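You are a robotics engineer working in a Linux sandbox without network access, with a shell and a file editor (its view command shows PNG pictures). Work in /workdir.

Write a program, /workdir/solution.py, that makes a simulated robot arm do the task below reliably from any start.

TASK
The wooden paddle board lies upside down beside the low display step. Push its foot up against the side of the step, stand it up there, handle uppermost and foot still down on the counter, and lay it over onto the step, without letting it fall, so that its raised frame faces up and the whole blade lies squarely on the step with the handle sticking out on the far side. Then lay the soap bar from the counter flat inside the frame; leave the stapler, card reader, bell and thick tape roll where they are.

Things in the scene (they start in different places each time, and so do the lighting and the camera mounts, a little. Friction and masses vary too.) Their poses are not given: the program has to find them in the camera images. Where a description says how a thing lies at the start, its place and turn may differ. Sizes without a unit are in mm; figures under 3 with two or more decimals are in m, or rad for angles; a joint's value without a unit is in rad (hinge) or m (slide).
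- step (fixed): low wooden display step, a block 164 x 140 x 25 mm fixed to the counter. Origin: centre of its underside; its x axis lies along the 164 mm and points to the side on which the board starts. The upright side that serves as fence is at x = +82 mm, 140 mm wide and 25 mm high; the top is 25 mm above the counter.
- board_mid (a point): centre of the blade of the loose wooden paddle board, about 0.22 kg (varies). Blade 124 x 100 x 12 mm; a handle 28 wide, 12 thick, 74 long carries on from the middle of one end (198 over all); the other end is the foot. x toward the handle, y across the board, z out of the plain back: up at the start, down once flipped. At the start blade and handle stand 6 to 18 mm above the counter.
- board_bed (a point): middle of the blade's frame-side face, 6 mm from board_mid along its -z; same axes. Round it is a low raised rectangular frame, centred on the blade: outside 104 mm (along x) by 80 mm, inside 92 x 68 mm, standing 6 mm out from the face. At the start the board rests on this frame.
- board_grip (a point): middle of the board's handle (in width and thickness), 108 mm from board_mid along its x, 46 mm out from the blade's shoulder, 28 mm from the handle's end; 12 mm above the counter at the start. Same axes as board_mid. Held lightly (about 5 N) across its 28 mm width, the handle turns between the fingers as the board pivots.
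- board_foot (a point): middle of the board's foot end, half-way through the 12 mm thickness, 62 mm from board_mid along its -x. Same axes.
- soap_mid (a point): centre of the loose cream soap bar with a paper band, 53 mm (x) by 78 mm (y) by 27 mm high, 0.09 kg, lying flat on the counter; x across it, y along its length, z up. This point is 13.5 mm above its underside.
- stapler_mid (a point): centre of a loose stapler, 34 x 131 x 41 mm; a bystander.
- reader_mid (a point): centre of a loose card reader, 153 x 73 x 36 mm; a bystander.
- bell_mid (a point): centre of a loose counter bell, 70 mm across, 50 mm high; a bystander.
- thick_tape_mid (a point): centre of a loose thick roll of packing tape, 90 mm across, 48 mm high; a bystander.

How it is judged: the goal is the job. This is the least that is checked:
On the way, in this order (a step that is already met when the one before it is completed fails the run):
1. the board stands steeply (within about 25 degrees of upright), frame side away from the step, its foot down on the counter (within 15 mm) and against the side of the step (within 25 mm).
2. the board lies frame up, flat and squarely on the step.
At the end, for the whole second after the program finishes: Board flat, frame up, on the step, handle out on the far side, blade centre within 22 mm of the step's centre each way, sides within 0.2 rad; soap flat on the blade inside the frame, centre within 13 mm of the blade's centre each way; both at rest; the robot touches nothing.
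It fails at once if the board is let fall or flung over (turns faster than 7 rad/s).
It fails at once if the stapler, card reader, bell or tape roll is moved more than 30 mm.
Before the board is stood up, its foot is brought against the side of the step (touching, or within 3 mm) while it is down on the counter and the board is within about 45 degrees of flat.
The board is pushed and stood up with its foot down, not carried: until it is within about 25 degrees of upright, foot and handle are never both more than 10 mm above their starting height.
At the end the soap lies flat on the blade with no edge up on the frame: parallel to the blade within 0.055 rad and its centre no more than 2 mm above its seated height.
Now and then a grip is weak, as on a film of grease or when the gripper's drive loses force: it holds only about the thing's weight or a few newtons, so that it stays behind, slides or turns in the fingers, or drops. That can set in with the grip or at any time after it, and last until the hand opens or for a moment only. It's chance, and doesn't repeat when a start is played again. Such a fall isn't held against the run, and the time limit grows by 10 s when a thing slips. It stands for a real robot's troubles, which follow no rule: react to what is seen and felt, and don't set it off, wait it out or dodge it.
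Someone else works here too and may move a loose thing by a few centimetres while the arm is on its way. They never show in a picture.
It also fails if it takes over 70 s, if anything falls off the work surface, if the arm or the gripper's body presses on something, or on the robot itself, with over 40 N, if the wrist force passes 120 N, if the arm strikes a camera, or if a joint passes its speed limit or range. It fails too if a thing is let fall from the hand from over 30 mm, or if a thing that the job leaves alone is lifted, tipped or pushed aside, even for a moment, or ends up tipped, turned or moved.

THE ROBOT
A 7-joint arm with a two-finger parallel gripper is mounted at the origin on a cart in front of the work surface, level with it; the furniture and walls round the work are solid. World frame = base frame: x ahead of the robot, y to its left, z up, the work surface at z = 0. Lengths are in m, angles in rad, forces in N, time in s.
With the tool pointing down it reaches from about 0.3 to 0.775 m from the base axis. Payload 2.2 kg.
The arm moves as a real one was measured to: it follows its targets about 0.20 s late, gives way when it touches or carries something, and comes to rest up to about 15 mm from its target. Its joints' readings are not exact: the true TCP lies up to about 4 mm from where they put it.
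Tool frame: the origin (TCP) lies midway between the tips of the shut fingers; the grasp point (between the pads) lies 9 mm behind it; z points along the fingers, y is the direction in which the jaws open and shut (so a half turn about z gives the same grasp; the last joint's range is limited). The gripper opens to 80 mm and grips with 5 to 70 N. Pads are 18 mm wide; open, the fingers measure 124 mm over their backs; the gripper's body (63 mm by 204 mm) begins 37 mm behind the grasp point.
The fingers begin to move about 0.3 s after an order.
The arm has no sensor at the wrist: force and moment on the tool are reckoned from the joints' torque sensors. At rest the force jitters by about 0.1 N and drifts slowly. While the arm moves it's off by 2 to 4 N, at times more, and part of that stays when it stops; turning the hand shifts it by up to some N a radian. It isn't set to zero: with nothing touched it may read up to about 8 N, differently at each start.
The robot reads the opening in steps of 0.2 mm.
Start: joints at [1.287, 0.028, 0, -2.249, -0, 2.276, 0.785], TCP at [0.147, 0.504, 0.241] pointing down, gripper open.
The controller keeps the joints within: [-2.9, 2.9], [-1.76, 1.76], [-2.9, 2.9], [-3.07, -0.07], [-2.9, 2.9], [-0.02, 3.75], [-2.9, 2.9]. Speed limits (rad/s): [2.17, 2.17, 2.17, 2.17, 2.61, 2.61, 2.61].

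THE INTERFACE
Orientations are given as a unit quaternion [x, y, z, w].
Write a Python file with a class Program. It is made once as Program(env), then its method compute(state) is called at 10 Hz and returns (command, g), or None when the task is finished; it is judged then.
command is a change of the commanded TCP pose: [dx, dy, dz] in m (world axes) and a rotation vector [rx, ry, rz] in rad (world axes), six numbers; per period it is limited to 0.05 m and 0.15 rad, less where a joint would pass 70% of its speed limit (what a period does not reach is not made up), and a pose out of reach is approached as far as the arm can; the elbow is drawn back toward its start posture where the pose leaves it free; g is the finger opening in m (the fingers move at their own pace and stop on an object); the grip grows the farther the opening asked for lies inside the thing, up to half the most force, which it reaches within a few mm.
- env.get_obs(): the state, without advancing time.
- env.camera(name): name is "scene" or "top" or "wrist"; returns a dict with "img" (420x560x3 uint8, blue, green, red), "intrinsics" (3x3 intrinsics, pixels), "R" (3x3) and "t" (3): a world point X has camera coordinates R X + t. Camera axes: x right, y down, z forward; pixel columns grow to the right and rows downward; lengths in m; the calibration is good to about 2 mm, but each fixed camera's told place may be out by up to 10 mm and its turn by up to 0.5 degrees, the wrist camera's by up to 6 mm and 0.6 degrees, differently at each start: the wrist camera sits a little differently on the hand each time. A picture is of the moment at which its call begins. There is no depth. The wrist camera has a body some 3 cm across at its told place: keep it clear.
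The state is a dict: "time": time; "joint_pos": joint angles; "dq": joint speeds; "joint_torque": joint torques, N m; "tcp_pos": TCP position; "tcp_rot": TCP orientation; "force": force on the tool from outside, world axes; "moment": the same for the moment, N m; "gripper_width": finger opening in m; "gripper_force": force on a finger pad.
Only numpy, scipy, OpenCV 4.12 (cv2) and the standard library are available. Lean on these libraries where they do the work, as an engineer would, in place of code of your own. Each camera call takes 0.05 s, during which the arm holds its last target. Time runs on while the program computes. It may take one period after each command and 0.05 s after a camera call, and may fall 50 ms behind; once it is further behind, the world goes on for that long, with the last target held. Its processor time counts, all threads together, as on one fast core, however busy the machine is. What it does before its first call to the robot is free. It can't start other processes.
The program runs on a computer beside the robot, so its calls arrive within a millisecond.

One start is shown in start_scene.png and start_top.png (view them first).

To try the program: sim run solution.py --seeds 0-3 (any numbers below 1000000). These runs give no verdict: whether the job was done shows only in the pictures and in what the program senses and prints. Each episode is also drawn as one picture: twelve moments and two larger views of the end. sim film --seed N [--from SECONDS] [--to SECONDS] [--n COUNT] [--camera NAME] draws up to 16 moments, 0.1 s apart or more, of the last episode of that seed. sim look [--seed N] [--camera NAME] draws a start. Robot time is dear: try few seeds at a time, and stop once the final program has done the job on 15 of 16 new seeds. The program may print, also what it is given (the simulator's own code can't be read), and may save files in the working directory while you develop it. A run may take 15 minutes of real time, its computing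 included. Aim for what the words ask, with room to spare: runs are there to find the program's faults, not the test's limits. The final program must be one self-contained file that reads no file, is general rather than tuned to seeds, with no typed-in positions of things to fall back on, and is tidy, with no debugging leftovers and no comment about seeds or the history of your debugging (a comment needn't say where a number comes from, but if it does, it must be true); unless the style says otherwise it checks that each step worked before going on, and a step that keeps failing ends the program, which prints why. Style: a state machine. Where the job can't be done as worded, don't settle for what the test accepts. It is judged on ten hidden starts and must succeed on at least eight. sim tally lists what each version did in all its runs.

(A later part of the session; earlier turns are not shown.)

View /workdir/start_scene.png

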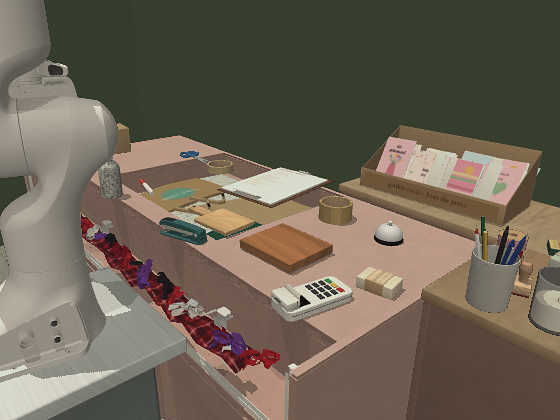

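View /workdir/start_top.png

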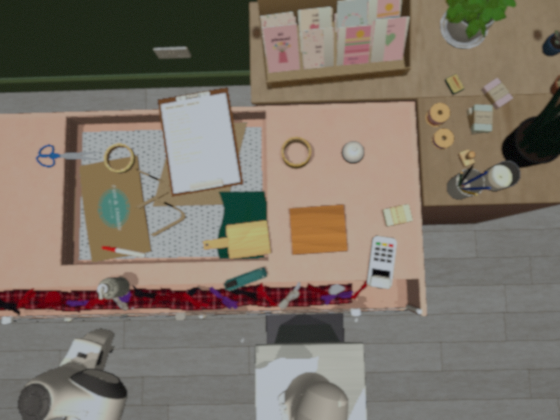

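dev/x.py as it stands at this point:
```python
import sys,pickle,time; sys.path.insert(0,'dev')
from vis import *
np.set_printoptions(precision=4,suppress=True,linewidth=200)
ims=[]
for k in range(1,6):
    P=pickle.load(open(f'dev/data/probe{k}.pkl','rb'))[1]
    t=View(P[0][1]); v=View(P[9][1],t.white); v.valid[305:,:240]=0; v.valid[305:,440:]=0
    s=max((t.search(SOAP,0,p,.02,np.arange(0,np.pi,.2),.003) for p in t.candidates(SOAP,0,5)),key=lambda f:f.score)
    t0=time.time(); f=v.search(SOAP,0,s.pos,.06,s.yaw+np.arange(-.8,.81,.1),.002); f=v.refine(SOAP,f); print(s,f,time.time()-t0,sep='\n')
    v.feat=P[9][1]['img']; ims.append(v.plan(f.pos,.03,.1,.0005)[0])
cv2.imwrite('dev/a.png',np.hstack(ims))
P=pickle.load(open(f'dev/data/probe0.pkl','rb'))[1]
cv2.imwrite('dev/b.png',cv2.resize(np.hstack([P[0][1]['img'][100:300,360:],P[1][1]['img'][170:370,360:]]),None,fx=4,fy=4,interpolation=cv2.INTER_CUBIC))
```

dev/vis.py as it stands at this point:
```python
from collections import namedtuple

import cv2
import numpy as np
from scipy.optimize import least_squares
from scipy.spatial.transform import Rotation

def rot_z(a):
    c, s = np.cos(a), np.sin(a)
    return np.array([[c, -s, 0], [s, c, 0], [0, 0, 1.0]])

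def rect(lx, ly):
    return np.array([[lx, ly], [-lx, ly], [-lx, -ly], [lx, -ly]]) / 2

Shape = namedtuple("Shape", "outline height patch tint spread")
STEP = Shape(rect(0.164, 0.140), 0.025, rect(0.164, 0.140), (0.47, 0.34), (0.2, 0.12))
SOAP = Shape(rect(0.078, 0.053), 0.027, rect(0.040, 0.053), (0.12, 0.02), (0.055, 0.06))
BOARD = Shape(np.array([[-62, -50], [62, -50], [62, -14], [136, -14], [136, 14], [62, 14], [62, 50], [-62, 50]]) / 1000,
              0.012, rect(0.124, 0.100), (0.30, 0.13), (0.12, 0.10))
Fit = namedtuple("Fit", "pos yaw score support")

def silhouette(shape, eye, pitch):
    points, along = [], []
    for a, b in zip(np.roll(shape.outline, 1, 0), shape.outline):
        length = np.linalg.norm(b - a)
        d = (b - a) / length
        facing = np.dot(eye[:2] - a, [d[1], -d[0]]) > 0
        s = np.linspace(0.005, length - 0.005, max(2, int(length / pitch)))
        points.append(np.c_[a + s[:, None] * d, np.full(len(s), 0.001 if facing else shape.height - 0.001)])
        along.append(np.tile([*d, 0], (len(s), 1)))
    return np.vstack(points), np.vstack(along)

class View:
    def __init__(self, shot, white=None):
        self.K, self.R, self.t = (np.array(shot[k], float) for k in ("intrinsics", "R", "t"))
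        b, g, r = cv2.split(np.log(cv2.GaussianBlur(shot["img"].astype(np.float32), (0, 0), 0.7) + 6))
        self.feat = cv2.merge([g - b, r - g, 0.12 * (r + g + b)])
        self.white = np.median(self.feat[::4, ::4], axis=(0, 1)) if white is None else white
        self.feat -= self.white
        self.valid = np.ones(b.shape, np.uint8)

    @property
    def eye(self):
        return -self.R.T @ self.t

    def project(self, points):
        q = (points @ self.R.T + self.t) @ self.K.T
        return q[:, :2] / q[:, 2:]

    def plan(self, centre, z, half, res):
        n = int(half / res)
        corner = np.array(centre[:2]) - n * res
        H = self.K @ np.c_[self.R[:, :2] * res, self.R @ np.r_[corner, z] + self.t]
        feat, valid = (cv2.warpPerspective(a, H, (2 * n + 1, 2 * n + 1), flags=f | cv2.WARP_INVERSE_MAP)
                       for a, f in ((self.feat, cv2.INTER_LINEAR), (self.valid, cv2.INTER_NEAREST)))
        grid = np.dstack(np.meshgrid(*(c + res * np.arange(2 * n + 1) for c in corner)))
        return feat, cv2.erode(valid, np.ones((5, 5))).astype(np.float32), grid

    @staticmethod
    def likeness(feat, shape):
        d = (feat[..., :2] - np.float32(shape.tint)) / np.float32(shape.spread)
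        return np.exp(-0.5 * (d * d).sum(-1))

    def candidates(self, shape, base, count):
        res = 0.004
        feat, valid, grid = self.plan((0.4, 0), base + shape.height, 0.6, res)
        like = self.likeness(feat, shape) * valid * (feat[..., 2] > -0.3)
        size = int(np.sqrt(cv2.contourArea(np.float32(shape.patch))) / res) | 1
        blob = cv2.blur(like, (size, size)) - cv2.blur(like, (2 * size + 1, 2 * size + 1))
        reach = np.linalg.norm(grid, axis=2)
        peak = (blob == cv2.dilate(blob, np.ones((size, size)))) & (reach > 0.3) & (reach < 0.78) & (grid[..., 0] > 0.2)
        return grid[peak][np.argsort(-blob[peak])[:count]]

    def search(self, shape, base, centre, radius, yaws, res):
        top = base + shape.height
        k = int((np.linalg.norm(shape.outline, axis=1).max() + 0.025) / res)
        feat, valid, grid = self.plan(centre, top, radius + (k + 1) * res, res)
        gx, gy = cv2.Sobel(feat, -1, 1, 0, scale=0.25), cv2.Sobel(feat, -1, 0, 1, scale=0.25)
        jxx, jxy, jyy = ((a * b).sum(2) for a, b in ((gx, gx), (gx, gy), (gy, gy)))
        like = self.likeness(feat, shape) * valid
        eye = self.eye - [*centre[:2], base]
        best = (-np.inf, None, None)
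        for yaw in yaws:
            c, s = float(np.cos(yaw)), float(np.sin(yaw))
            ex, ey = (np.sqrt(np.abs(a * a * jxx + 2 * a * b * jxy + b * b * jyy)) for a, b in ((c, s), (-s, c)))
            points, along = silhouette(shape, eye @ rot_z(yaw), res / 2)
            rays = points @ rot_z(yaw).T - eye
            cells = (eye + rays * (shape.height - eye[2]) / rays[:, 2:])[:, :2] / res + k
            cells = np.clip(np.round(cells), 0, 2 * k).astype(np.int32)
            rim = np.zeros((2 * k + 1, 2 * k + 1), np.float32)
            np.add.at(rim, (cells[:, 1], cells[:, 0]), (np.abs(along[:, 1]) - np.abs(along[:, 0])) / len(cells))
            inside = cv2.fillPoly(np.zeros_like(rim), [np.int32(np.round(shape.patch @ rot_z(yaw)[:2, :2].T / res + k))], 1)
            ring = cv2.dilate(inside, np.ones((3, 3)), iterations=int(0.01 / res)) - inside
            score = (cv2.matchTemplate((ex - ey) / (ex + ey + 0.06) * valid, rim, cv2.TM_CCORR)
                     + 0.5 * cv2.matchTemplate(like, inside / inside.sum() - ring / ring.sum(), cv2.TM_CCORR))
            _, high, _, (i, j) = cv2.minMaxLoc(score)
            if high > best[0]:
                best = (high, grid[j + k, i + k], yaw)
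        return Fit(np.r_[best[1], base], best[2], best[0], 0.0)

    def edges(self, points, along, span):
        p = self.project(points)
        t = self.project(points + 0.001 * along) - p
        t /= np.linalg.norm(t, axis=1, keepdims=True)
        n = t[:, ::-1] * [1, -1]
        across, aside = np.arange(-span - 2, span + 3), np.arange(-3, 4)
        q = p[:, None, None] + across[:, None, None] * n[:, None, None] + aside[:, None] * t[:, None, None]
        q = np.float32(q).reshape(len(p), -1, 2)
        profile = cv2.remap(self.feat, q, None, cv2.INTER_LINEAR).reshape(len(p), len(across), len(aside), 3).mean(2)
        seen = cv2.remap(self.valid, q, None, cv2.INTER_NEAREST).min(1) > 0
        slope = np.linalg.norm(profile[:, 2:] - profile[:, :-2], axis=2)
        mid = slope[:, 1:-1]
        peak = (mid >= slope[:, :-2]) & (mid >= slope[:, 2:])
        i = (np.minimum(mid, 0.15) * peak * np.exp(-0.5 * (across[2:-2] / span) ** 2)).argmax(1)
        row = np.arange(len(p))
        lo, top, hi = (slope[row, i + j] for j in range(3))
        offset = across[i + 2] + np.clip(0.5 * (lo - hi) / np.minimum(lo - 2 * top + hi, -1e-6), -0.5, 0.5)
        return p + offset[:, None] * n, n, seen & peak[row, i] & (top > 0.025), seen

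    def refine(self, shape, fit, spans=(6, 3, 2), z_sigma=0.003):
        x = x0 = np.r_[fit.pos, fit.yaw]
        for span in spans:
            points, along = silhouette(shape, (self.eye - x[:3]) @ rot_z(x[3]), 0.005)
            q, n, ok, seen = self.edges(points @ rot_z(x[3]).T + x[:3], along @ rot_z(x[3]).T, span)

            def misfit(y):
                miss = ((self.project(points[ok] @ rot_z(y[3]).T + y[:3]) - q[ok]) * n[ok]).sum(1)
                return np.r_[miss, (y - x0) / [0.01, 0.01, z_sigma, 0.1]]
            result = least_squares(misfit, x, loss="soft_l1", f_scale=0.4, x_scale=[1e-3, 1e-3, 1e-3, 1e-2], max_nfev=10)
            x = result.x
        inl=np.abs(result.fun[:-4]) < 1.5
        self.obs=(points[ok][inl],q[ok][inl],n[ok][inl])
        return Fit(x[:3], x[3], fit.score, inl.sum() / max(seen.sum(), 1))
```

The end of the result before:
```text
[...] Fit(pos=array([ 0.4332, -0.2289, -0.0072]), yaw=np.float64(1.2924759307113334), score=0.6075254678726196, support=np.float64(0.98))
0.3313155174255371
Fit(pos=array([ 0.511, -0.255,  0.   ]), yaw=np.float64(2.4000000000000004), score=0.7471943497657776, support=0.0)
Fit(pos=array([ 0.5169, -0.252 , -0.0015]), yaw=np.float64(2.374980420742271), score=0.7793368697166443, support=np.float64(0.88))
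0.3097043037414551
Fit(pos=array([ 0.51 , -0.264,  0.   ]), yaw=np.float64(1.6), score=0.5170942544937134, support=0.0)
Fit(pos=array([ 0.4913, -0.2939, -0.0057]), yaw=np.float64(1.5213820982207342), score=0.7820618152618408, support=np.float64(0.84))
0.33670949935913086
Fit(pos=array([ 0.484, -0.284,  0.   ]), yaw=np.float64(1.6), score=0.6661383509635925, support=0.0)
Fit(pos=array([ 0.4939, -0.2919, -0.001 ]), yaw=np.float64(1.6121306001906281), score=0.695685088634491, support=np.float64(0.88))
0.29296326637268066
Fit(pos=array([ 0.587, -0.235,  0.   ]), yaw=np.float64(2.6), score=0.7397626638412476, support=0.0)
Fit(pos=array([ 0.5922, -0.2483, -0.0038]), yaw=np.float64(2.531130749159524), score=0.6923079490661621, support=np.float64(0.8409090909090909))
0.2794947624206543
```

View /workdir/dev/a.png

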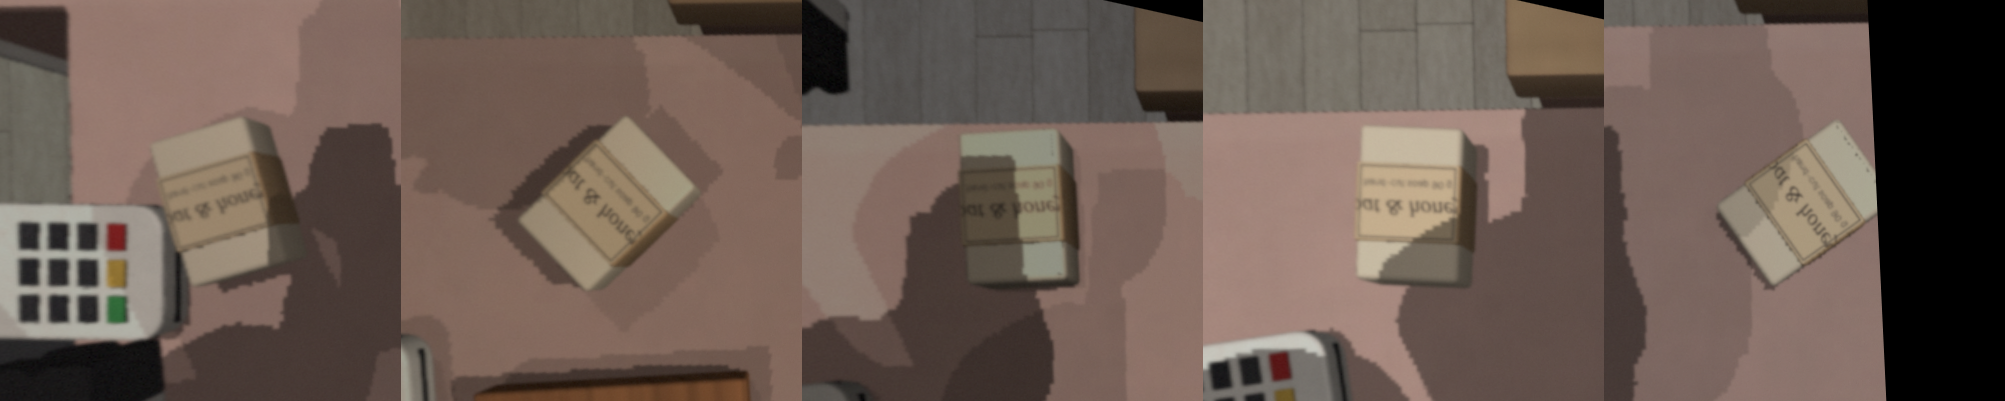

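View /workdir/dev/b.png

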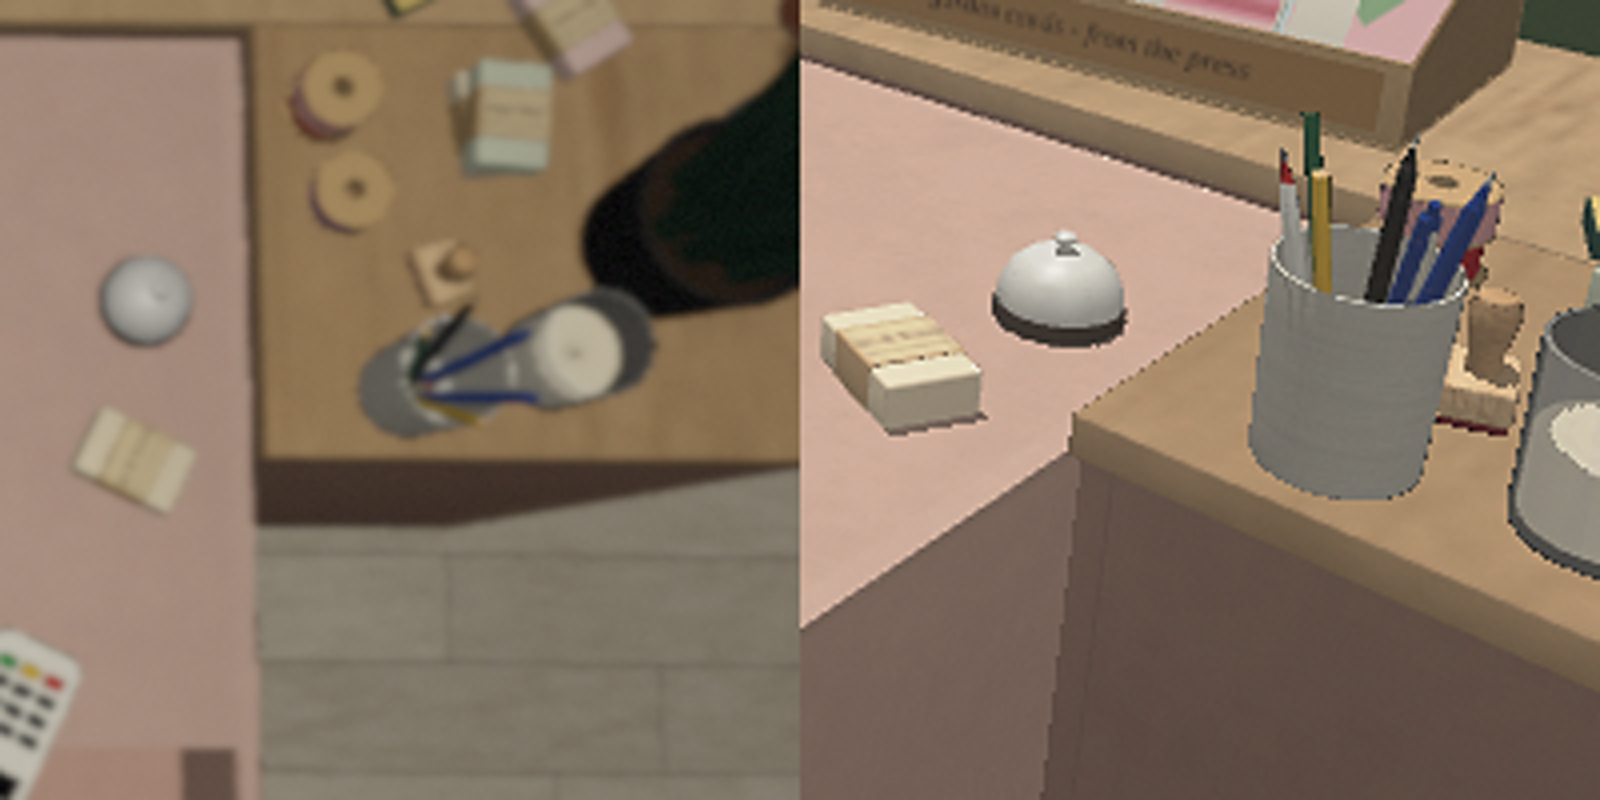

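```bash
cd /workdir && cat > dev/x.py <<'E'
import sys,pickle,time; sys.path.insert(0,'dev')
from vis import *
np.set_printoptions(precision=3,suppress=True,linewidth=200)
T=pickle.load(open('dev/truth.pkl','rb'))
S=np.array([np.r_[rot_z(-t[0][2])[:2,:2]@(t[2][:2]-t[0][:2]),t[2][2]-t[0][2]] for t in T]); print(S[np.argsort(-S[:,0])][:10],S.min(0),S.max(0))
B=np.array([np.r_[rot_z(-t[0][2])[:2,:2]@(t[1][:2]-t[0][:2]),t[1][2]-t[0][2]] for t in T]); print(B.min(0),B.max(0))
P=pickle.load(open(f'dev/data/probe0.pkl','rb'))[1]
M=[np.array(P[i][1]['intrinsics'])@np.c_[P[i][1]['R'],P[i][1]['t']] for i in(0,1)]
X=cv2.triangulatePoints(M[0],M[1],np.array([360+266/4,100+458/4]),np.array([360+275/4,170+413/4])); print(X[:3].T/X[3])
E
python3 dev/x.py
```

```text
[[-0.169 -0.01   0.87 ]
 [-0.177 -0.019  0.3  ]
 [-0.177  0.142 -0.48 ]
 [-0.187 -0.086  0.44 ]
 [-0.187 -0.016  0.48 ]
 [-0.192 -0.083  0.83 ]
 [-0.201 -0.048  0.31 ]
 [-0.207  0.126 -0.31 ]
 [-0.214 -0.134  0.09 ]
 [-0.219 -0.024  1.13 ]] [-0.401 -0.188 -0.83 ] [-0.169  0.164  1.22 ]
[ 0.169 -0.028 -0.21 ] [0.213 0.025 0.21 ]
[[ 0.551 -0.356  0.025]]
```

```bash
cd /workdir && cat > solution.py <<'E'
"""Turn the paddle board over onto the display step and lay the soap inside its frame.

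The top camera finds the things roughly; the wrist camera, calibrated on the finger pads, measures them
before and after every handling. The hand points down throughout: the lightly held handle turns between
the fingers while the hand follows the arc of the board.
"""
from collections import namedtuple

import cv2
import numpy as np
from scipy.optimize import least_squares
from scipy.spatial.transform import Rotation

PERIOD = 0.1
LAG = 0.25                 # from a target to the arm following it
TIME_LIMIT = 68.0
SLIP_TIME = 10.0           # granted on top when a thing slips
OPEN = 0.08
PAD_DEPTH = 0.009          # grasp point behind the fingertips
LIGHT_GRIP = 5.0

FENCE = 0.082              # the step's side, from its centre
FRAME_HEIGHT = 0.006
FRAME_INSIDE = np.array([0.046, 0.034])   # half sizes
FOOT = 0.062               # the board's foot, from the blade's centre
GRIP = 0.112               # where the handle is held, from the blade's centre
HANDLE_END = 0.136
HANDLE_WIDTH = 0.028
SOAP_WIDTH = 0.053
SOAP_TIPS = 0.011          # fingertips above the soap's underside: clear of the frame
SOAP_OPENING = 0.066
CARRY_HEIGHT = 0.065       # the soap's underside on the way: above every bystander

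# Border of a black finger pad as the wrist camera sees it: tool frame, y counted from the gripping face.
PAD_BORDER = np.array([[8.0, 2.0, -2.5], [8.0, 10.1, -2.5], [8.0, 9.8, -17.0], [8.0, 8.8, -17.0],
                       [-9.3, 8.8, -17.0]]) / 1000
UP = np.array([0.0, 0.0, 1.0])


def rot_z(angle):
    return Rotation.from_rotvec([0, 0, angle]).as_matrix()


def heading(angle):
    return np.array([np.cos(angle), np.sin(angle), 0.0])


def wrap(angle, period=2 * np.pi):
    return (angle + period / 2) % period - period / 2


def rect(length, width):
    return np.array([[length, width], [-length, width], [-length, -width], [length, -width]]) / 2


def box(low, high):
    """The eight corners of a box."""
    return np.array(np.meshgrid(*zip(low, high))).reshape(3, -1).T


def ease(u):
    return u * u * (3 - 2 * u)


# A prism with a patch of known colour on top. Colours are log(G/B) and log(R/G), less the room's own.
Shape = namedtuple("Shape", "outline height patch tint spread")
STEP = Shape(rect(0.164, 0.140), 0.025, rect(0.164, 0.140), (0.47, 0.34), (0.2, 0.12))
SOAP = Shape(rect(0.078, SOAP_WIDTH), 0.027, rect(0.040, SOAP_WIDTH), (0.12, 0.02), (0.055, 0.06))
BOARD = Shape(np.array([[-62, -50], [62, -50], [62, -14], [136, -14], [136, 14], [62, 14], [62, 50],
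                        [-62, 50]]) / 1000, 0.012, rect(0.124, 0.100), (0.30, 0.13), (0.12, 0.10))
BED_HEIGHT = STEP.height + BOARD.height


class Pose(namedtuple("Pose", "pos yaw score", defaults=(0.0,))):
    """Centre of a level thing's underside, its turn, and how well it matched the picture."""

    def world(self, points):
        return np.asarray(points) @ rot_z(self.yaw).T + self.pos

    def local(self, points):
        return (np.asarray(points) - self.pos) @ rot_z(self.yaw)


def corners(shape, z=0.0):
    return np.c_[shape.outline, np.full(len(shape.outline), z)]


def silhouette(shape, eye, pitch):
    """Points on the shape's outline as seen from eye (both in its own frame), and the outline's direction."""
    points, along = [], []
    for a, b in zip(np.roll(shape.outline, 1, 0), shape.outline):
        length = np.linalg.norm(b - a)
        d = (b - a) / length
        side_shows = np.dot(eye[:2] - a, [d[1], -d[0]]) > 0
        s = np.linspace(0.005, length - 0.005, max(2, int(length / pitch)))
        points.append(np.c_[a + s[:, None] * d, np.full(len(s), 0.001 if side_shows else shape.height - 0.001)])
        along.append(np.tile([*d, 0], (len(s), 1)))
    return np.vstack(points), np.vstack(along)


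class View:
    """One calibrated picture, in log colour ratios, which shadows change little."""

    def __init__(self, shot, white=None):
        self.K, self.R, self.t = (np.array(shot[key], float) for key in ("intrinsics", "R", "t"))
        b, g, r = cv2.split(np.log(cv2.GaussianBlur(shot["img"].astype(np.float32), (0, 0), 0.7) + 6))
        colour = cv2.merge([g - b, r - g, 0.12 * (r + g + b)])
        self.white = np.median(colour[::4, ::4], axis=(0, 1)) if white is None else white
        self.colour = colour - self.white
        self.valid = np.ones(b.shape, np.uint8)

    @property
    def eye(self):
        return -self.R.T @ self.t

    def project(self, points):
        q = (points @ self.R.T + self.t) @ self.K.T
        return q[:, :2] / q[:, 2:]

    def hide(self, points):
        """Leave out what the convex hull of the points covers."""
        cv2.fillConvexPoly(self.valid, cv2.convexHull(np.int32(self.project(points))), 0)

    def plan(self, centre, z, half, res):
        """The picture laid on a level plane: colours, validity and world xy of each cell."""
        n = int(half / res)
        corner = np.array(centre[:2]) - n * res
        H = self.K @ np.c_[self.R[:, :2] * res, self.R @ np.r_[corner, z] + self.t]
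        colour, valid = (cv2.warpPerspective(a, H, (2 * n + 1, 2 * n + 1), flags=mode | cv2.WARP_INVERSE_MAP)
                         for a, mode in ((self.colour, cv2.INTER_LINEAR), (self.valid, cv2.INTER_NEAREST)))
        grid = np.dstack(np.meshgrid(*(c + res * np.arange(2 * n + 1) for c in corner)))
        return colour, cv2.erode(valid, np.ones((5, 5))).astype(np.float32), grid

    @staticmethod
    def likeness(colour, shape):
        d = (colour[..., :2] - np.float32(shape.tint)) / np.float32(shape.spread)
        return np.exp(-0.5 * (d * d).sum(-1))

    def find_anywhere(self, shape, tries, res):
        """Search round the best blobs of the shape's colour within the arm's reach."""
        cell = 0.004
        colour, valid, grid = self.plan((0.4, 0), shape.height, 0.6, cell)
        like = self.likeness(colour, shape) * valid * (colour[..., 2] > -0.3)
        size = int(np.sqrt(cv2.contourArea(np.float32(shape.patch))) / cell) | 1
        blob = cv2.blur(like, (size, size)) - cv2.blur(like, (2 * size + 1, 2 * size + 1))
        reach = np.linalg.norm(grid, axis=2)
        peak = blob == cv2.dilate(blob, np.ones((size, size)))
        peak &= (reach > 0.3) & (reach < 0.78) & (grid[..., 0] > 0.2)
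        found = [self.search(shape, Pose(np.r_[xy, 0], 0), 0.02, np.pi / 2, res)
                 for xy in grid[peak][np.argsort(-blob[peak])[:tries]]]
        return max(found, key=lambda pose: pose.score)

    def search(self, shape, near, radius, turn, res):
        """Best match of outline and colour within radius and turn of the pose near."""
        size = np.linalg.norm(shape.outline, axis=1).max()
        k = int((size + 0.025) / res)
        colour, valid, grid = self.plan(near.pos, near.pos[2] + shape.height, radius + (k + 1) * res, res)
        gx, gy = cv2.Sobel(colour, -1, 1, 0, scale=0.25), cv2.Sobel(colour, -1, 0, 1, scale=0.25)
        jxx, jxy, jyy = ((a * b).sum(2) for a, b in ((gx, gx), (gx, gy), (gy, gy)))
        like = self.likeness(colour, shape) * valid
        eye = self.eye - near.pos
        best = near._replace(score=-1.0)
        for yaw in near.yaw + np.linspace(-turn, turn, 2 * int(turn * size / (2.5 * res) + 1) + 1):
            c, s, turned = float(np.cos(yaw)), float(np.sin(yaw)), rot_z(yaw)
            ex, ey = (np.sqrt(np.abs(a * a * jxx + 2 * a * b * jxy + b * b * jyy)) for a, b in ((c, s), (-s, c)))
            points, along = silhouette(shape, eye @ turned, res / 2)
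            rays = points @ turned.T - eye
            cells = (eye + rays * (shape.height - eye[2]) / rays[:, 2:])[:, :2] / res + k
            cells = np.clip(np.round(cells), 0, 2 * k).astype(int)
            rim = np.zeros((2 * k + 1, 2 * k + 1), np.float32)
            np.add.at(rim, (cells[:, 1], cells[:, 0]), (np.abs(along[:, 1]) - np.abs(along[:, 0])) / len(cells))
            patch = cv2.fillPoly(np.zeros_like(rim), [np.int32(np.round(shape.patch @ turned[:2, :2].T / res + k))], 1)
            ring = cv2.dilate(patch, np.ones((3, 3)), iterations=int(0.01 / res)) - patch
            score = (cv2.matchTemplate((ex - ey) / (ex + ey + 0.06) * valid, rim, cv2.TM_CCORR)
                     + 0.5 * cv2.matchTemplate(like, patch / patch.sum() - ring / ring.sum(), cv2.TM_CCORR))
            _, high, _, (i, j) = cv2.minMaxLoc(score)
            if high > best.score:
                best = Pose(np.r_[grid[j + k, i + k], near.pos[2]], yaw, high)
        return best

    def edges(self, points, along, span):
        """Picture edges within span pixels of outline points: places, normals, found and in view."""
        p = self.project(points)
        t = self.project(points + 0.001 * along) - p
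        t /= np.linalg.norm(t, axis=1, keepdims=True)
        n = t[:, ::-1] * [1, -1]
        across, aside = np.arange(-span - 2, span + 3), np.arange(-3, 4)
        q = p[:, None, None] + across[:, None, None] * n[:, None, None] + aside[:, None] * t[:, None, None]
        q = np.float32(q).reshape(len(p), -1, 2)
        profile = cv2.remap(self.colour, q, None, cv2.INTER_LINEAR).reshape(len(p), len(across), -1, 3).mean(2)
        seen = cv2.remap(self.valid, q, None, cv2.INTER_NEAREST).min(1) > 0
        slope = np.linalg.norm(profile[:, 2:] - profile[:, :-2], axis=2)
        inner = slope[:, 1:-1]
        peak = (inner >= slope[:, :-2]) & (inner >= slope[:, 2:])
        i = (np.minimum(inner, 0.15) * peak * np.exp(-0.5 * (across[2:-2] / span) ** 2)).argmax(1)
        row = np.arange(len(p))
        before, top, after = (slope[row, i + j] for j in range(3))
        shift = np.clip(0.5 * (before - after) / np.minimum(before - 2 * top + after, -1e-6), -0.5, 0.5)
        return p + (across[i + 2] + shift)[:, None] * n, n, seen & peak[row, i] & (top > 0.025), seen

    def refine(self, shape, pose, spans=(6, 3, 3)):
        """Fit place, height and turn to the edges. The score is the share of the outline in view that fits."""
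        x = start = np.r_[pose.pos, pose.yaw]
        for span in spans:
            pose = Pose(x[:3], x[3])
            points, along = silhouette(shape, pose.local(self.eye), 0.004)
            q, n, found, seen = self.edges(pose.world(points), along @ rot_z(pose.yaw).T, span)

            def misfit(y):
                miss = (self.project(Pose(y[:3], y[3]).world(points[found])) - q[found]) * n[found]
                return np.r_[miss.sum(1), (y - start) / [0.01, 0.01, 0.003, 0.1]]

            fit = least_squares(misfit, x, loss="soft_l1", f_scale=0.4, x_scale=[1, 1, 1, 10], max_nfev=10)
            x = fit.x
        return Pose(x[:3], x[3], (np.abs(fit.fun[:-4]) < 2).sum() / max(seen.sum(), 15))

    def locate(self, shape, near, radius, turn, least=0.3):
        """Search, then refine. None if the shape is not there."""
        rough = self.search(shape, near, radius, turn, 0.002 if shape is SOAP or radius < 0.02 else 0.003)
        pose = self.refine(shape, rough)
        return pose if rough.score > least and pose.score > 0.55 else None


class WristCamera:
    """The wrist camera, its told place on the hand corrected by where the finger pads appear."""

    def __init__(self, env):
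        self.env = env
        self.shift = np.zeros(3)
        self.white = None

    def shoot(self):
        state = self.env.get_obs()
        view = View(self.env.camera("wrist"), self.white)
        hand = Rotation.from_quat(state["tcp_rot"]).as_matrix()
        return view, hand, np.array(state["tcp_pos"]), state["gripper_width"]

    def calibrate(self):
        view, hand, tcp, width = self.shoot()
        light = np.ascontiguousarray(view.colour[..., 2])
        slope = cv2.merge([cv2.Sobel(light, -1, 1, 0), cv2.Sobel(light, -1, 0, 1)])
        slope /= np.linalg.norm(slope, axis=2, keepdims=True) + 0.18
        slope = cv2.copyMakeBorder(slope, 0, 80, 0, 80, cv2.BORDER_CONSTANT)
        pads, places, reach = [], [], 35
        for side in (-1, 1):
            pad = (PAD_BORDER + [0, width / 2, 0]) * [1, side, 1]
            p = view.project(pad @ hand.T + tcp)
            x, y = p.min(0).astype(int)
            w, h = np.ptp(p, axis=0).astype(int) + 3
            border = np.zeros((h, w, 2), np.float32)
            for a, b in zip(p[:-1], p[1:]):
                length = np.linalg.norm(b - a)
                cells = np.round(np.linspace(a, b, int(length)) - [x, y]).astype(int)
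                border[cells[:, 1], cells[:, 0]] = side * (b - a)[::-1] * [1, -1] / length
            window = slope[y - reach:y + h + reach, x - reach:x + w + reach]
            _, high, _, place = cv2.minMaxLoc(cv2.matchTemplate(window, border, cv2.TM_CCORR))
            if high < 0.3 * np.linalg.norm(border, axis=2).sum():
                return False
            pads.append(pad)
            places.append(p.mean(0) + place - reach)

        def misfit(shift):
            return np.ravel([view.project((pad - shift) @ hand.T + tcp).mean(0) for pad in pads]) - np.ravel(places)

        self.shift = least_squares(misfit, np.zeros(3)).x
        return np.linalg.norm(self.shift) < 0.012

    def look(self):
        view, hand, tcp, width = self.shoot()
        view.t -= view.R @ hand @ self.shift
        for side in (-1, 1):
            finger = np.vstack([box((-0.011, -0.001, -0.02), (0.010, 0.017, 0)),
                                box((-0.012, 0.008, -0.045), (0.012, 0.035, -0.02))])
            view.hide((finger + [0, width / 2, 0]) * [1, side, 1] @ hand.T + tcp)
        return view


class Arm:
    """Leads the downward-pointing hand along a reference, trimming out the arm's lasting errors."""

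    def __init__(self, state):
        self.state = state
        self.sent_pos, self.sent_rot = np.array(state["tcp_pos"]), Rotation.from_quat(state["tcp_rot"])
        self.ref = np.r_[self.pose.pos, self.pose.yaw]
        self.history = [np.r_[state["time"], self.ref]]
        self.trim_pos, self.trim_rot = np.zeros(3), np.zeros(3)
        self.opening = OPEN

    @property
    def pose(self):
        x = Rotation.from_quat(self.state["tcp_rot"]).apply([1, 0, 0])
        return Pose(np.array(self.state["tcp_pos"]), np.pi / 2 + np.arctan2(-x[0], x[1]))

    @property
    def force(self):
        return np.array(self.state["force"])

    @staticmethod
    def pointing_down(yaw):
        return Rotation.from_euler("xz", [np.pi, yaw])

    def update_trim(self):
        log = np.array(self.history[-12:])
        times = self.state["time"] - LAG + np.array([-0.15, 0, 0.15])
        early, due, late = np.array([np.interp(times, log[:, 0], column) for column in log.T[1:]]).T
        velocity = (late - early) / 0.3
        speed = np.linalg.norm(velocity[:3])
        miss = due[:3] - self.pose.pos
        twist = (self.pointing_down(due[3]) * Rotation.from_quat(self.state["tcp_rot"]).inv()).as_rotvec()
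        if speed > 0.005:       # an error along the way is mostly lag
            miss -= velocity[:3] * (miss @ velocity[:3]) / speed ** 2
        if abs(velocity[3]) > 0.1:
            twist[2] = 0
        gain = 0.25 if speed < 0.15 else 0.08
        self.trim_pos = np.clip(self.trim_pos + gain * np.clip(miss, -0.008, 0.008), -0.02, 0.02)
        self.trim_rot = np.clip(self.trim_rot + gain * twist, -0.06, 0.06)

    def command(self):
        self.history.append(np.r_[self.state["time"], self.ref])
        self.update_trim()
        pos = self.ref[:3] + self.trim_pos
        rot = Rotation.from_rotvec(self.trim_rot) * self.pointing_down(self.ref[3])
        change = np.r_[pos - self.sent_pos, (rot * self.sent_rot.inv()).as_rotvec()]
        self.sent_pos, self.sent_rot = pos, rot
        return change, self.opening

    def wait(self, seconds):
        for _ in range(round(seconds / PERIOD)):
            yield

    def follow(self, path, seconds, stop=lambda: False):
        """Run along path(0..1) -> [x, y, z, yaw]. False if stop() cut it short."""
        count = max(2, int(np.ceil(seconds / PERIOD)))
        for i in range(1, count + 1):
            self.ref = path(ease(i / count))
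            yield
            if stop():
                self.halt()
                return False
        return True

    def move(self, pos, yaw=None, speed=0.25, stop=lambda: False):
        start = self.ref.copy()
        way = np.r_[pos, start[3] if yaw is None else yaw] - start
        distance = np.linalg.norm(way[:3])
        seconds = max(distance / speed, 2 * np.sqrt(distance), abs(way[3]) / 0.7)
        return (yield from self.follow(lambda u: start + u * way, seconds, stop))

    def rise(self, z, speed=0.2):
        if self.ref[2] < z:
            yield from self.move([*self.ref[:2], z], speed=speed)

    def settle(self, within=0.002, seconds=1.2):
        yield from self.wait(0.3)
        for _ in range(round(seconds / PERIOD)):
            if np.linalg.norm(self.pose.pos - self.ref[:3]) < within and np.abs(self.state["dq"]).max() < 0.04:
                return
            yield

    def halt(self):
        self.ref = np.r_[self.pose.pos, self.ref[3]]
        self.history = [np.r_[self.state["time"], self.ref]]

    def feel(self, direction, distance, limit, speed=0.02):
        """Creep along direction until the force against it has grown by limit. False if it never did."""
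        start, loads = self.ref.copy(), []
        while True:
            load = -self.force @ direction
            if len(loads) > 2 and load - np.median(loads) > limit:
                self.halt()
                return True
            gone = speed * PERIOD * (len(loads) + 1)
            if (self.pose.pos - start[:3]) @ direction > distance or gone > distance + 0.025:
                self.halt()
                return False
            loads.append(load)
            self.ref = start + np.r_[direction * gone, 0]
            yield

    def set_opening(self, opening):
        """Order an opening and wait until the fingers have stopped."""
        self.opening = opening
        yield from self.wait(0.4)
        for _ in range(15):
            before = self.state["gripper_width"]
            yield
            if abs(self.state["gripper_width"] - before) < 0.0005:
                return

    def holds(self, width):
        return abs(self.state["gripper_width"] - width) < 0.005 and self.state["gripper_force"] > 0.5


def grip_on_arc(angle, length):
    """Grasp point (out from the fence, up from the counter) with the board raised by angle about its foot.

    Up to upright the foot stays in the corner of counter and fence; beyond, the back rolls over the step's edge.
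    """
    c, s, half = np.cos(angle), np.sin(angle), BOARD.height / 2
    if angle <= np.pi / 2:
        foot = np.array([half * s, max(half * c, (half + FRAME_HEIGHT) * c - 0.010 * s)])
        return foot + length * np.array([c, s])
    return [0, STEP.height] + (length - STEP.height) * np.array([c, s]) + half * np.array([s, -c])


class GiveUp(Exception):
    """The job cannot go on; the message says why."""


class Program:
    """A state machine: each state is a generator that yields once a period and returns the next state."""

    def __init__(self, env):
        self.env = env
        self.arm = Arm(env.get_obs())
        self.wrist = WristCamera(env)
        self.step = self.board = self.soap = None
        self.flipped = False
        self.length = FOOT + GRIP      # from the board's foot to the grasp point
        self.failures = {}
        self.deadline = TIME_LIMIT
        self.running = self.survey()

    def compute(self, state):
        self.arm.state = state
        try:
            if state["time"] > self.deadline:
                raise GiveUp("out of time")
            while self.running:
                try:
                    next(self.running)
                    return self.arm.command()
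                except StopIteration as end:
                    self.running = end.value and end.value()
        except GiveUp as why:
            print(f"Stopped: {why}.")
        return None

    def retry(self, state, why):
        self.failures[why] = self.failures.get(why, 0) + 1
        if self.failures[why] > 2:
            raise GiveUp(f"{why}, three times")
        print(f"{self.arm.state['time']:.1f} s: {why}; trying again.")
        return state

    def let_go(self, opening, height):
        yield from self.arm.set_opening(opening)
        yield from self.arm.rise(height)
        self.arm.opening = OPEN

    def look_from(self, pos, yaw):
        yield from self.arm.move(pos, yaw)
        yield from self.arm.settle(within=0.004, seconds=0.4)
        return self.wrist.look()

    def hand_yaw(self, thing):
        """The turn that puts the jaws across the thing, with the camera on the board's starting side."""
        return self.step.yaw + wrap(thing.yaw - self.step.yaw, np.pi)

    # The board

    def survey(self):
        top = View(self.env.camera("top"))
        self.wrist.white = top.white
        step = top.find_anywhere(STEP, 2, 0.005)
        sides = [Pose(step.pos, np.pi / 2 + wrap(step.yaw + turn - np.pi / 2)) for turn in (0, np.pi)]
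        boards = [top.search(BOARD, Pose(side.world([0.19, 0, FRAME_HEIGHT]), side.yaw), 0.08, 0.5, 0.004)
                  for side in sides]
        self.step, self.board = max(zip(sides, boards), key=lambda pair: pair[1].score)
        self.soap = top.find_anywhere(SOAP, 4, 0.003)
        if min(step.score, self.board.score, self.soap.score) < 0.35:
            yield from self.arm.wait(0.3)
            return self.retry(self.survey, "step, board or soap not found in the top picture")
        return self.measure_step

    def measure_step(self):
        yield from self.arm.move(self.step.world([FENCE + 0.015, 0, 0.21]), self.step.yaw)
        yield from self.arm.settle(within=0.004, seconds=0.4)
        if not self.wrist.calibrate():
            return self.retry(self.measure_step, "finger pads not found in the wrist picture")
        step = self.wrist.look().locate(STEP, self.step, 0.035, 0.15)
        if step is None:
            return self.retry(self.measure_step, "step not found in the wrist picture")
        drift = step.pos - self.step.pos
        self.board, self.soap = (thing._replace(pos=thing.pos + drift) for thing in (self.board, self.soap))
        self.step = step
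        return self.grasp_handle

    def find_board(self):
        """After a mishap: the board lies either on the counter again or on the step."""
        for flipped in (self.flipped, not self.flipped):
            place, stand = ([0.03, 0, STEP.height], -0.01) if flipped else ([0.16, 0, FRAME_HEIGHT], 0.20)
            view = yield from self.look_from(self.step.world([stand, 0, 0.19]), self.step.yaw)
            board = view.locate(BOARD, Pose(self.step.world(place), self.step.yaw + flipped * np.pi), 0.07, 0.6, 0.45)
            if board and abs(board.pos[2] - self.step.world(place)[2]) < 0.007:
                self.board, self.flipped = board, flipped
                return self.check_board if flipped else self.grasp_handle
        return self.retry(self.find_board, "board not found lying flat")

    def grasp_handle(self):
        arm = self.arm
        for _ in range(3):
            aim = self.board.world([GRIP, 0, 0.10])
            view = yield from self.look_from(aim, self.hand_yaw(self.board))
            board = view.locate(BOARD, self.board, 0.05, 0.35)
            if board is None:
                return self.retry(self.find_board, "board not where it was seen")
            self.board = board
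            if np.linalg.norm((board.world([GRIP, 0, 0]) - aim)[:2]) < 0.025:
                break
        tips = 0.002 if self.flipped else BOARD.height / 2 - PAD_DEPTH
        arm.opening = 0.06
        yield from arm.move(board.world([GRIP, 0, 0.025]), self.hand_yaw(board))
        yield from arm.settle(within=0.003, seconds=0.4)
        rest = arm.force[2]
        yield from arm.move(board.world([GRIP, 0, tips]), speed=0.04, stop=lambda: arm.force[2] - rest > 10)
        yield from arm.settle()
        if board.local(arm.pose.pos)[2] > tips + 0.006:
            yield from self.let_go(OPEN, board.pos[2] + 0.10)
            return self.retry(self.grasp_handle, "fingers stopped above the handle")
        yield from arm.set_opening(HANDLE_WIDTH - 0.002)
        if not arm.holds(HANDLE_WIDTH):
            yield from self.let_go(OPEN, board.pos[2] + 0.10)
            return self.retry(self.grasp_handle, "handle missed")
        self.length = FOOT + board.local(arm.pose.pos)[0]
        return self.centre_board if self.flipped else self.push_to_fence

    def arc_point(self, out, up):
        return np.r_[self.step.world([FENCE + out, 0, up - PAD_DEPTH]), self.step.yaw]

    def board_lost(self, why):
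        self.deadline = TIME_LIMIT + SLIP_TIME
        yield from self.let_go(0.06, 0.19)
        return self.retry(self.find_board, why)

    def push_to_fence(self):
        arm, inward = self.arm, -heading(self.step.yaw)
        touching = self.arc_point(*grip_on_arc(0, self.length))[:3]
        touching[2] = arm.ref[2]
        yield from arm.move(touching - 0.012 * inward, self.step.yaw, speed=0.06)
        yield from arm.settle()
        felt = yield from arm.feel(inward, 0.022, 7.0)
        yield from arm.wait(0.2)
        beyond = (arm.pose.pos - touching) @ inward
        if not felt or abs(beyond) > 0.008 or not arm.holds(HANDLE_WIDTH):
            return (yield from self.board_lost("foot not felt against the step"))
        return self.stand_up

    def stand_up(self):
        arm = self.arm
        yield from self.lighten()
        held = yield from arm.follow(lambda u: self.arc_point(*grip_on_arc(u * np.pi / 2, self.length - 0.001)), 4.0,
                                     stop=lambda: not arm.holds(HANDLE_WIDTH))
        if not held:
            return (yield from self.board_lost("handle slipped out while standing the board up"))
        yield from arm.settle(seconds=0.3)
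        return self.lay_over

    def lighten(self):
        yield from self.arm.set_opening(self.arm.state["gripper_width"] - 0.0005)

    def lay_over(self):
        arm = self.arm
        self.flipped = True

        def path(u):
            return self.arc_point(*grip_on_arc(np.pi / 2 + u * (np.pi / 2 - 0.06), self.length + 0.012 * u))

        if not (yield from arm.follow(path, 4.0, stop=lambda: not arm.holds(HANDLE_WIDTH))):
            return (yield from self.board_lost("handle slipped out while laying the board over"))
        return self.centre_board

    def board_goal(self):
        """The step's centre, or a little short of it if the handle would reach the soap."""
        soap = self.step.local(self.soap.world(corners(SOAP)))
        in_line = soap[:, 1].min() < 0.04 and soap[:, 1].max() > -0.04
        short = np.clip(soap[:, 0].max() + HANDLE_END + 0.008, 0, 0.012) if in_line else 0.0
        return Pose(self.step.world([short, 0, STEP.height]), self.step.yaw + np.pi)

    def centre_board(self):
        arm, goal = self.arm, self.board_goal()
        end = goal.world([self.length - FOOT, 0, 0])
        yield from arm.move([*end[:2], arm.ref[2]], self.step.yaw, speed=0.06)
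        yield from arm.settle(seconds=0.5)
        yield from arm.feel(-UP, arm.pose.pos[2] - (end[2] + BOARD.height / 2 - PAD_DEPTH + 0.002), 3.0, speed=0.012)
        yield from self.let_go(0.045, end[2] + 0.05)
        self.board = goal
        return self.check_board

    def check_board(self):
        goal = self.board_goal()
        view = yield from self.look_from(self.board.world([0.03, 0, 0.13]), self.step.yaw)
        board = view.locate(BOARD, self.board, 0.03, 0.2)
        if board is None or abs(board.pos[2] - goal.pos[2]) > 0.007:
            return self.retry(self.find_board, "board not seen flat on the step")
        self.board = board
        off = self.step.local(board.pos)[:2]
        if np.abs(off).max() > 0.016 or abs(wrap(board.yaw - goal.yaw)) > 0.1:
            return self.retry(self.grasp_handle, "board not squarely on the step")
        return self.find_soap

    # The soap

    def find_soap(self):
        for _ in range(3):
            aim = self.soap.world([0, 0, 0.125])
            view = yield from self.look_from(aim, self.hand_yaw(self.soap))
            soap = view.locate(SOAP, self.soap, 0.06, 0.8, 0.45)
            if soap is None:
                return self.retry(self.search_soap, "soap not where it was seen")
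            self.soap = soap
            if np.linalg.norm((soap.pos - aim)[:2]) < 0.025:
                break
        return self.grasp_soap

    def search_soap(self):
        raise GiveUp("todo")
        yield

    def grasp_soap(self):
        arm, soap = self.arm, self.soap
        arm.opening = SOAP_OPENING
        yield from arm.move(soap.world([0, 0, SOAP.height + 0.025]), self.hand_yaw(soap))
        yield from arm.settle(seconds=0.6)
        rest = arm.force[2]
        yield from arm.move(soap.world([0, 0, SOAP_TIPS]), speed=0.05, stop=lambda: arm.force[2] - rest > 8)
        yield from arm.settle(seconds=0.5)
        if soap.local(arm.pose.pos)[2] > SOAP_TIPS + 0.006:
            yield from self.let_go(SOAP_OPENING, soap.pos[2] + 0.10)
            return self.retry(self.find_soap, "fingers stopped above the soap")
        yield from arm.set_opening(SOAP_WIDTH - 0.008)
        if not arm.holds(SOAP_WIDTH):
            yield from self.let_go(SOAP_OPENING, soap.pos[2] + 0.10)
            return self.retry(self.find_soap, "soap missed")
        return self.carry_soap

    def carry_soap(self):
        arm, tips = self.arm, self.step.pos[2] + CARRY_HEIGHT + SOAP_TIPS
        for place, yaw in ((arm.ref[:2], None), (self.board.pos[:2], self.hand_yaw(self.board))):
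            if not (yield from arm.move([*place, tips], yaw, speed=0.2, stop=lambda: not arm.holds(SOAP_WIDTH))):
                return self.retry(self.search_soap, "soap slipped out")
        yield from arm.settle(seconds=0.5)
        return self.place_soap

    def place_soap(self):
        arm = self.arm
        view, hand = self.wrist.look(), arm.pose
        soap = view.locate(SOAP, Pose(hand.pos - SOAP_TIPS * UP, hand.yaw), 0.015, 0.1)
        if soap is None:
            soap = Pose(hand.pos - SOAP_TIPS * UP, hand.yaw)
        view.hide(soap.world(box((-0.042, -0.029, 0), (0.042, 0.029, SOAP.height))))
        self.board = view.locate(BOARD, self.board, 0.018, 0.1, 0.1) or self.board
        seat = Pose(self.board.world([0, 0, BOARD.height]), self.hand_yaw(self.board))
        hold, yaw = soap.local(hand.pos), seat.yaw + hand.yaw - soap.yaw
        yield from arm.move(seat.world(hold + 0.013 * UP), yaw)
        yield from arm.settle(within=0.0015)
        yield from arm.feel(-UP, 0.018, 4.0, speed=0.015)
        yield from self.let_go(SOAP_OPENING, seat.pos[2] + 0.06)
        self.soap = seat
        return self.check_soap

    def check_soap(self):
        view = yield from self.look_from(self.board.world([0, 0, 0.13]), self.hand_yaw(self.board))
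        soap = view.locate(SOAP, self.soap, 0.03, 0.4)
        if soap is None:
            return self.retry(self.search_soap, "soap not seen on the board")
        view.hide(soap.world(box((-0.041, -0.028, 0), (0.041, 0.028, SOAP.height))))
        self.soap, self.board = soap, view.locate(BOARD, self.board, 0.018, 0.1) or self.board
        margin = (FRAME_INSIDE - np.abs(self.board.local(soap.world(corners(SOAP))))[:, :2]).min()
        if margin < 0:
            return self.retry(self.grasp_soap, "soap not inside the frame")
        print(f"Done: the soap lies {1000 * margin:.0f} mm clear of the frame.")
        return None
E
cat > dev/wrap.py <<'E'

import pickle, os, time as _time
np.set_printoptions(precision=4,suppress=True,linewidth=200)
_REC=dict(log=[],pics=[],fits=[]); _NOW=[0,'']
class _Env:
    def __init__(s,e): s.e=e
    def get_obs(s): return s.e.get_obs()
    def camera(s,n):
        st=s.e.get_obs(); c=s.e.camera(n); _REC['pics'].append((n,c,st,_NOW[1])); return c
_loc=View.locate
def _locate(s,shape,near,*a,**k):
    r0=[]; o=s.search
    def sr(*a): r0.append(o(*a)); return r0[-1]
    s.search=sr; r=_loc(s,shape,near,*a,**k); s.search=o
    nm='step' if shape is STEP else 'board' if shape is BOARD else 'soap'
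    q=r or s.refine(shape,r0[0])
    print(f'   {_NOW[0]:.1f} {nm} {"" if r else "NONE"} {q.pos*1000} {q.yaw:.3f} sc {r0[0].score:.2f} sup {q.score:.2f} d={(q.pos-near.pos)*1000} {q.yaw-near.yaw:.3f}'.replace('  ',' ')) if VERBOSE else 0
    _REC['fits'].append((len(_REC['pics'])-1,s.project(Pose(q.pos,q.yaw).world(silhouette(shape,q.local(s.eye),.003)[0])),r is not None,s.valid.copy()))
    return r
View.locate=_locate
VERBOSE=True
_P=Program
class Program(_P):
    def __init__(s,env): super().__init__(_Env(env)); s.seq=[]
    def compute(s,st):
        _NOW[0]=st['time']
        try: r=super().compute(st)
        except Exception:
            import traceback; print(traceback.format_exc()); r=None
        nm=s.running.__name__ if s.running else 'end'
        if nm!=_NOW[1]: s.seq.append(f"{nm}@{st['time']:.1f}"); _NOW[1]=nm
        _REC['log'].append((st,s.arm.ref.copy(),s.arm.trim_pos.copy(),s.arm.opening,nm))
        if r is None:
            _REC['step']=tuple(s.step); tag=f'{int(_time.time())%100000}_{int(s.step.pos[0]*1000)}'
            print(' '.join(s.seq)); 
            print('tag',tag,'board in step',s.step.local(s.board.pos)*1000,round(wrap(s.board.yaw-s.step.yaw-np.pi),3),'soap in board',s.board.local(s.soap.pos)*1000,round(wrap(s.soap.yaw-s.board.yaw,np.pi),3))
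            pickle.dump(_REC,open(f'/workdir/dev/data/run_{tag}.pkl','wb'))
        return r
E
cat > dev/ramp.py <<'E'
def _lighten(self):
    arm=self.arm; tab=[]
    for g in np.arange(0.0255,0.0285,0.00025):
        arm.opening=g; yield from arm.wait(0.5)
        print(round(g,5),arm.state['gripper_width'],arm.state['gripper_force'])
        if arm.state['gripper_force']<6.5: break
Program.lighten=_lighten
E
cat > dev/show.py <<'E'
import sys,pickle,glob,cv2,numpy as np
from scipy.spatial.transform import Rotation
np.set_printoptions(precision=1,suppress=True,linewidth=200)
f=sorted(glob.glob(f'/workdir/dev/data/run_{sys.argv[1]}*'))[-1]; R=pickle.load(open(f,'rb'))
pos,yaw,_=R['step']; Z=Rotation.from_rotvec([0,0,yaw]).as_matrix()
if len(sys.argv)>2:
  for st,ref,trim,g,nm in R['log'][::int(sys.argv[4]) if len(sys.argv)>4 else 1]:
    if float(sys.argv[2])<=st['time']<=float(sys.argv[3]):
        print(f"{st['time']:.2f} {nm[:9]} tcp",(st['tcp_pos']-pos)@Z*1000,'err',(st['tcp_pos']-ref[:3])@Z*1000,'trim',trim@Z*1000,'F',st['force']@Z,f"g {g*1000:.1f} {st['gripper_width']*1000:.1f} {st['gripper_force']:.1f}")
ims=[p[1]['img'].copy() for p in R['pics']]
for i,p,ok,valid in R['fits']:
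    ims[i][cv2.morphologyEx(valid,cv2.MORPH_GRADIENT,np.ones((2,2)))>0]=(0,255,255)
    for q in p: cv2.circle(ims[i],np.int32(q*16),12,(255,0,0) if ok else (0,0,255),-1,cv2.LINE_AA,4)
ims=[ims[i] for i in sorted({f[0] for f in R['fits']})]
ims+=[ims[0]*0]*(-len(ims)%3)
cv2.imwrite('/workdir/dev/a.png',np.vstack([np.hstack(ims[i:i+3]) for i in range(0,len(ims),3)]))
E
cat solution.py dev/wrap.py dev/ramp.py > dev/t.py; sim run dev/t.py --seeds 0
```

```text
seed 0: ran (38.0 s, 2.4 s of it while the program computed)
  peaks (forces smoothed over 0.04 s; joint_speed as a share of its limit): {'wrist_N': 15.66, 'joint_speed': 0.33}
  printed:
      3.7 step [503.1004  6.8024 -0.5088] 1.371 sc 0.95 sup 1.00 d=[-0.8996 -5.1976 -0.5088] 0.025
      5.6 board [526.7215 217.3826  7.8212] 1.466 sc 0.51 sup 1.00 d=[-2.658  9.3439 2.3301] -0.023
    0.0255 0.027714 34.95593547821045
    0.02575 0.027714 34.95656669139862
    0.026 0.027714 35.00460684299469
    0.02625 0.027714 35.00334620475769
    0.0265 0.027714 35.00315308570862
    0.02675 0.027714 35.00311553478241
    0.027 0.027714 32.37157166004181
    0.02725 0.027899999999999998 24.269366562366486
    0.0275 0.027899999999999998 16.315511763095856
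    0.02775 0.027899999999999998 8.86671781539917
    0.028 0.028086 3.2658515498042107
    25.3 s: handle slipped out while laying the board over; trying again.
      26.4 board NONE [486.5543  3.7911 32.9248] 4.513 sc 0.30 sup 0.41 d=[-22.4927 -32.416  8.4337] -0.000
      28.3 board NONE [490.2774 232.9261  7.3511] 1.553 sc 0.22 sup 0.40 d=[-44.5381 69.2985  1.86 ] 0.182
    28.3 s: board not found lying flat; trying again.
      30.3 board NONE [522.887  25.3343 25.8074] 4.517 sc 0.32 sup 0.49 d=[ 13.84  -10.8728  1.3162] 0.005
      32.2 board NONE [556.368 213.343  -0.9703] 1.527 sc 0.23 sup 0.50 d=[21.5526 49.7154 -6.4615] 0.156
    32.2 s: board not found lying flat; trying again.
      34.3 board NONE [522.8429 25.3498 25.8087] 4.516 sc 0.31 sup 0.49 d=[ 13.7958 -10.8573  1.3176] 0.003
      36.5 board NONE [555.1136 215.0198  4.0975] 1.547 sc 0.24 sup 0.44 d=[20.2981 51.3922 -1.3937] 0.176
    Stopped: board not found lying flat, three times.
    measure_step@0.0 grasp_handle@3.7 push_to_fence@9.2 stand_up@13.9 lay_over@23.8 find_board@25.3
    tag 19399_503 board in step [211.084   18.5887   8.3301] -3.047 soap in board [-473.836   -70.2406   -8.3301] -0.367
seed 0 drawn, picture: /workdir/pics/film_7_0.png
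1 run
```

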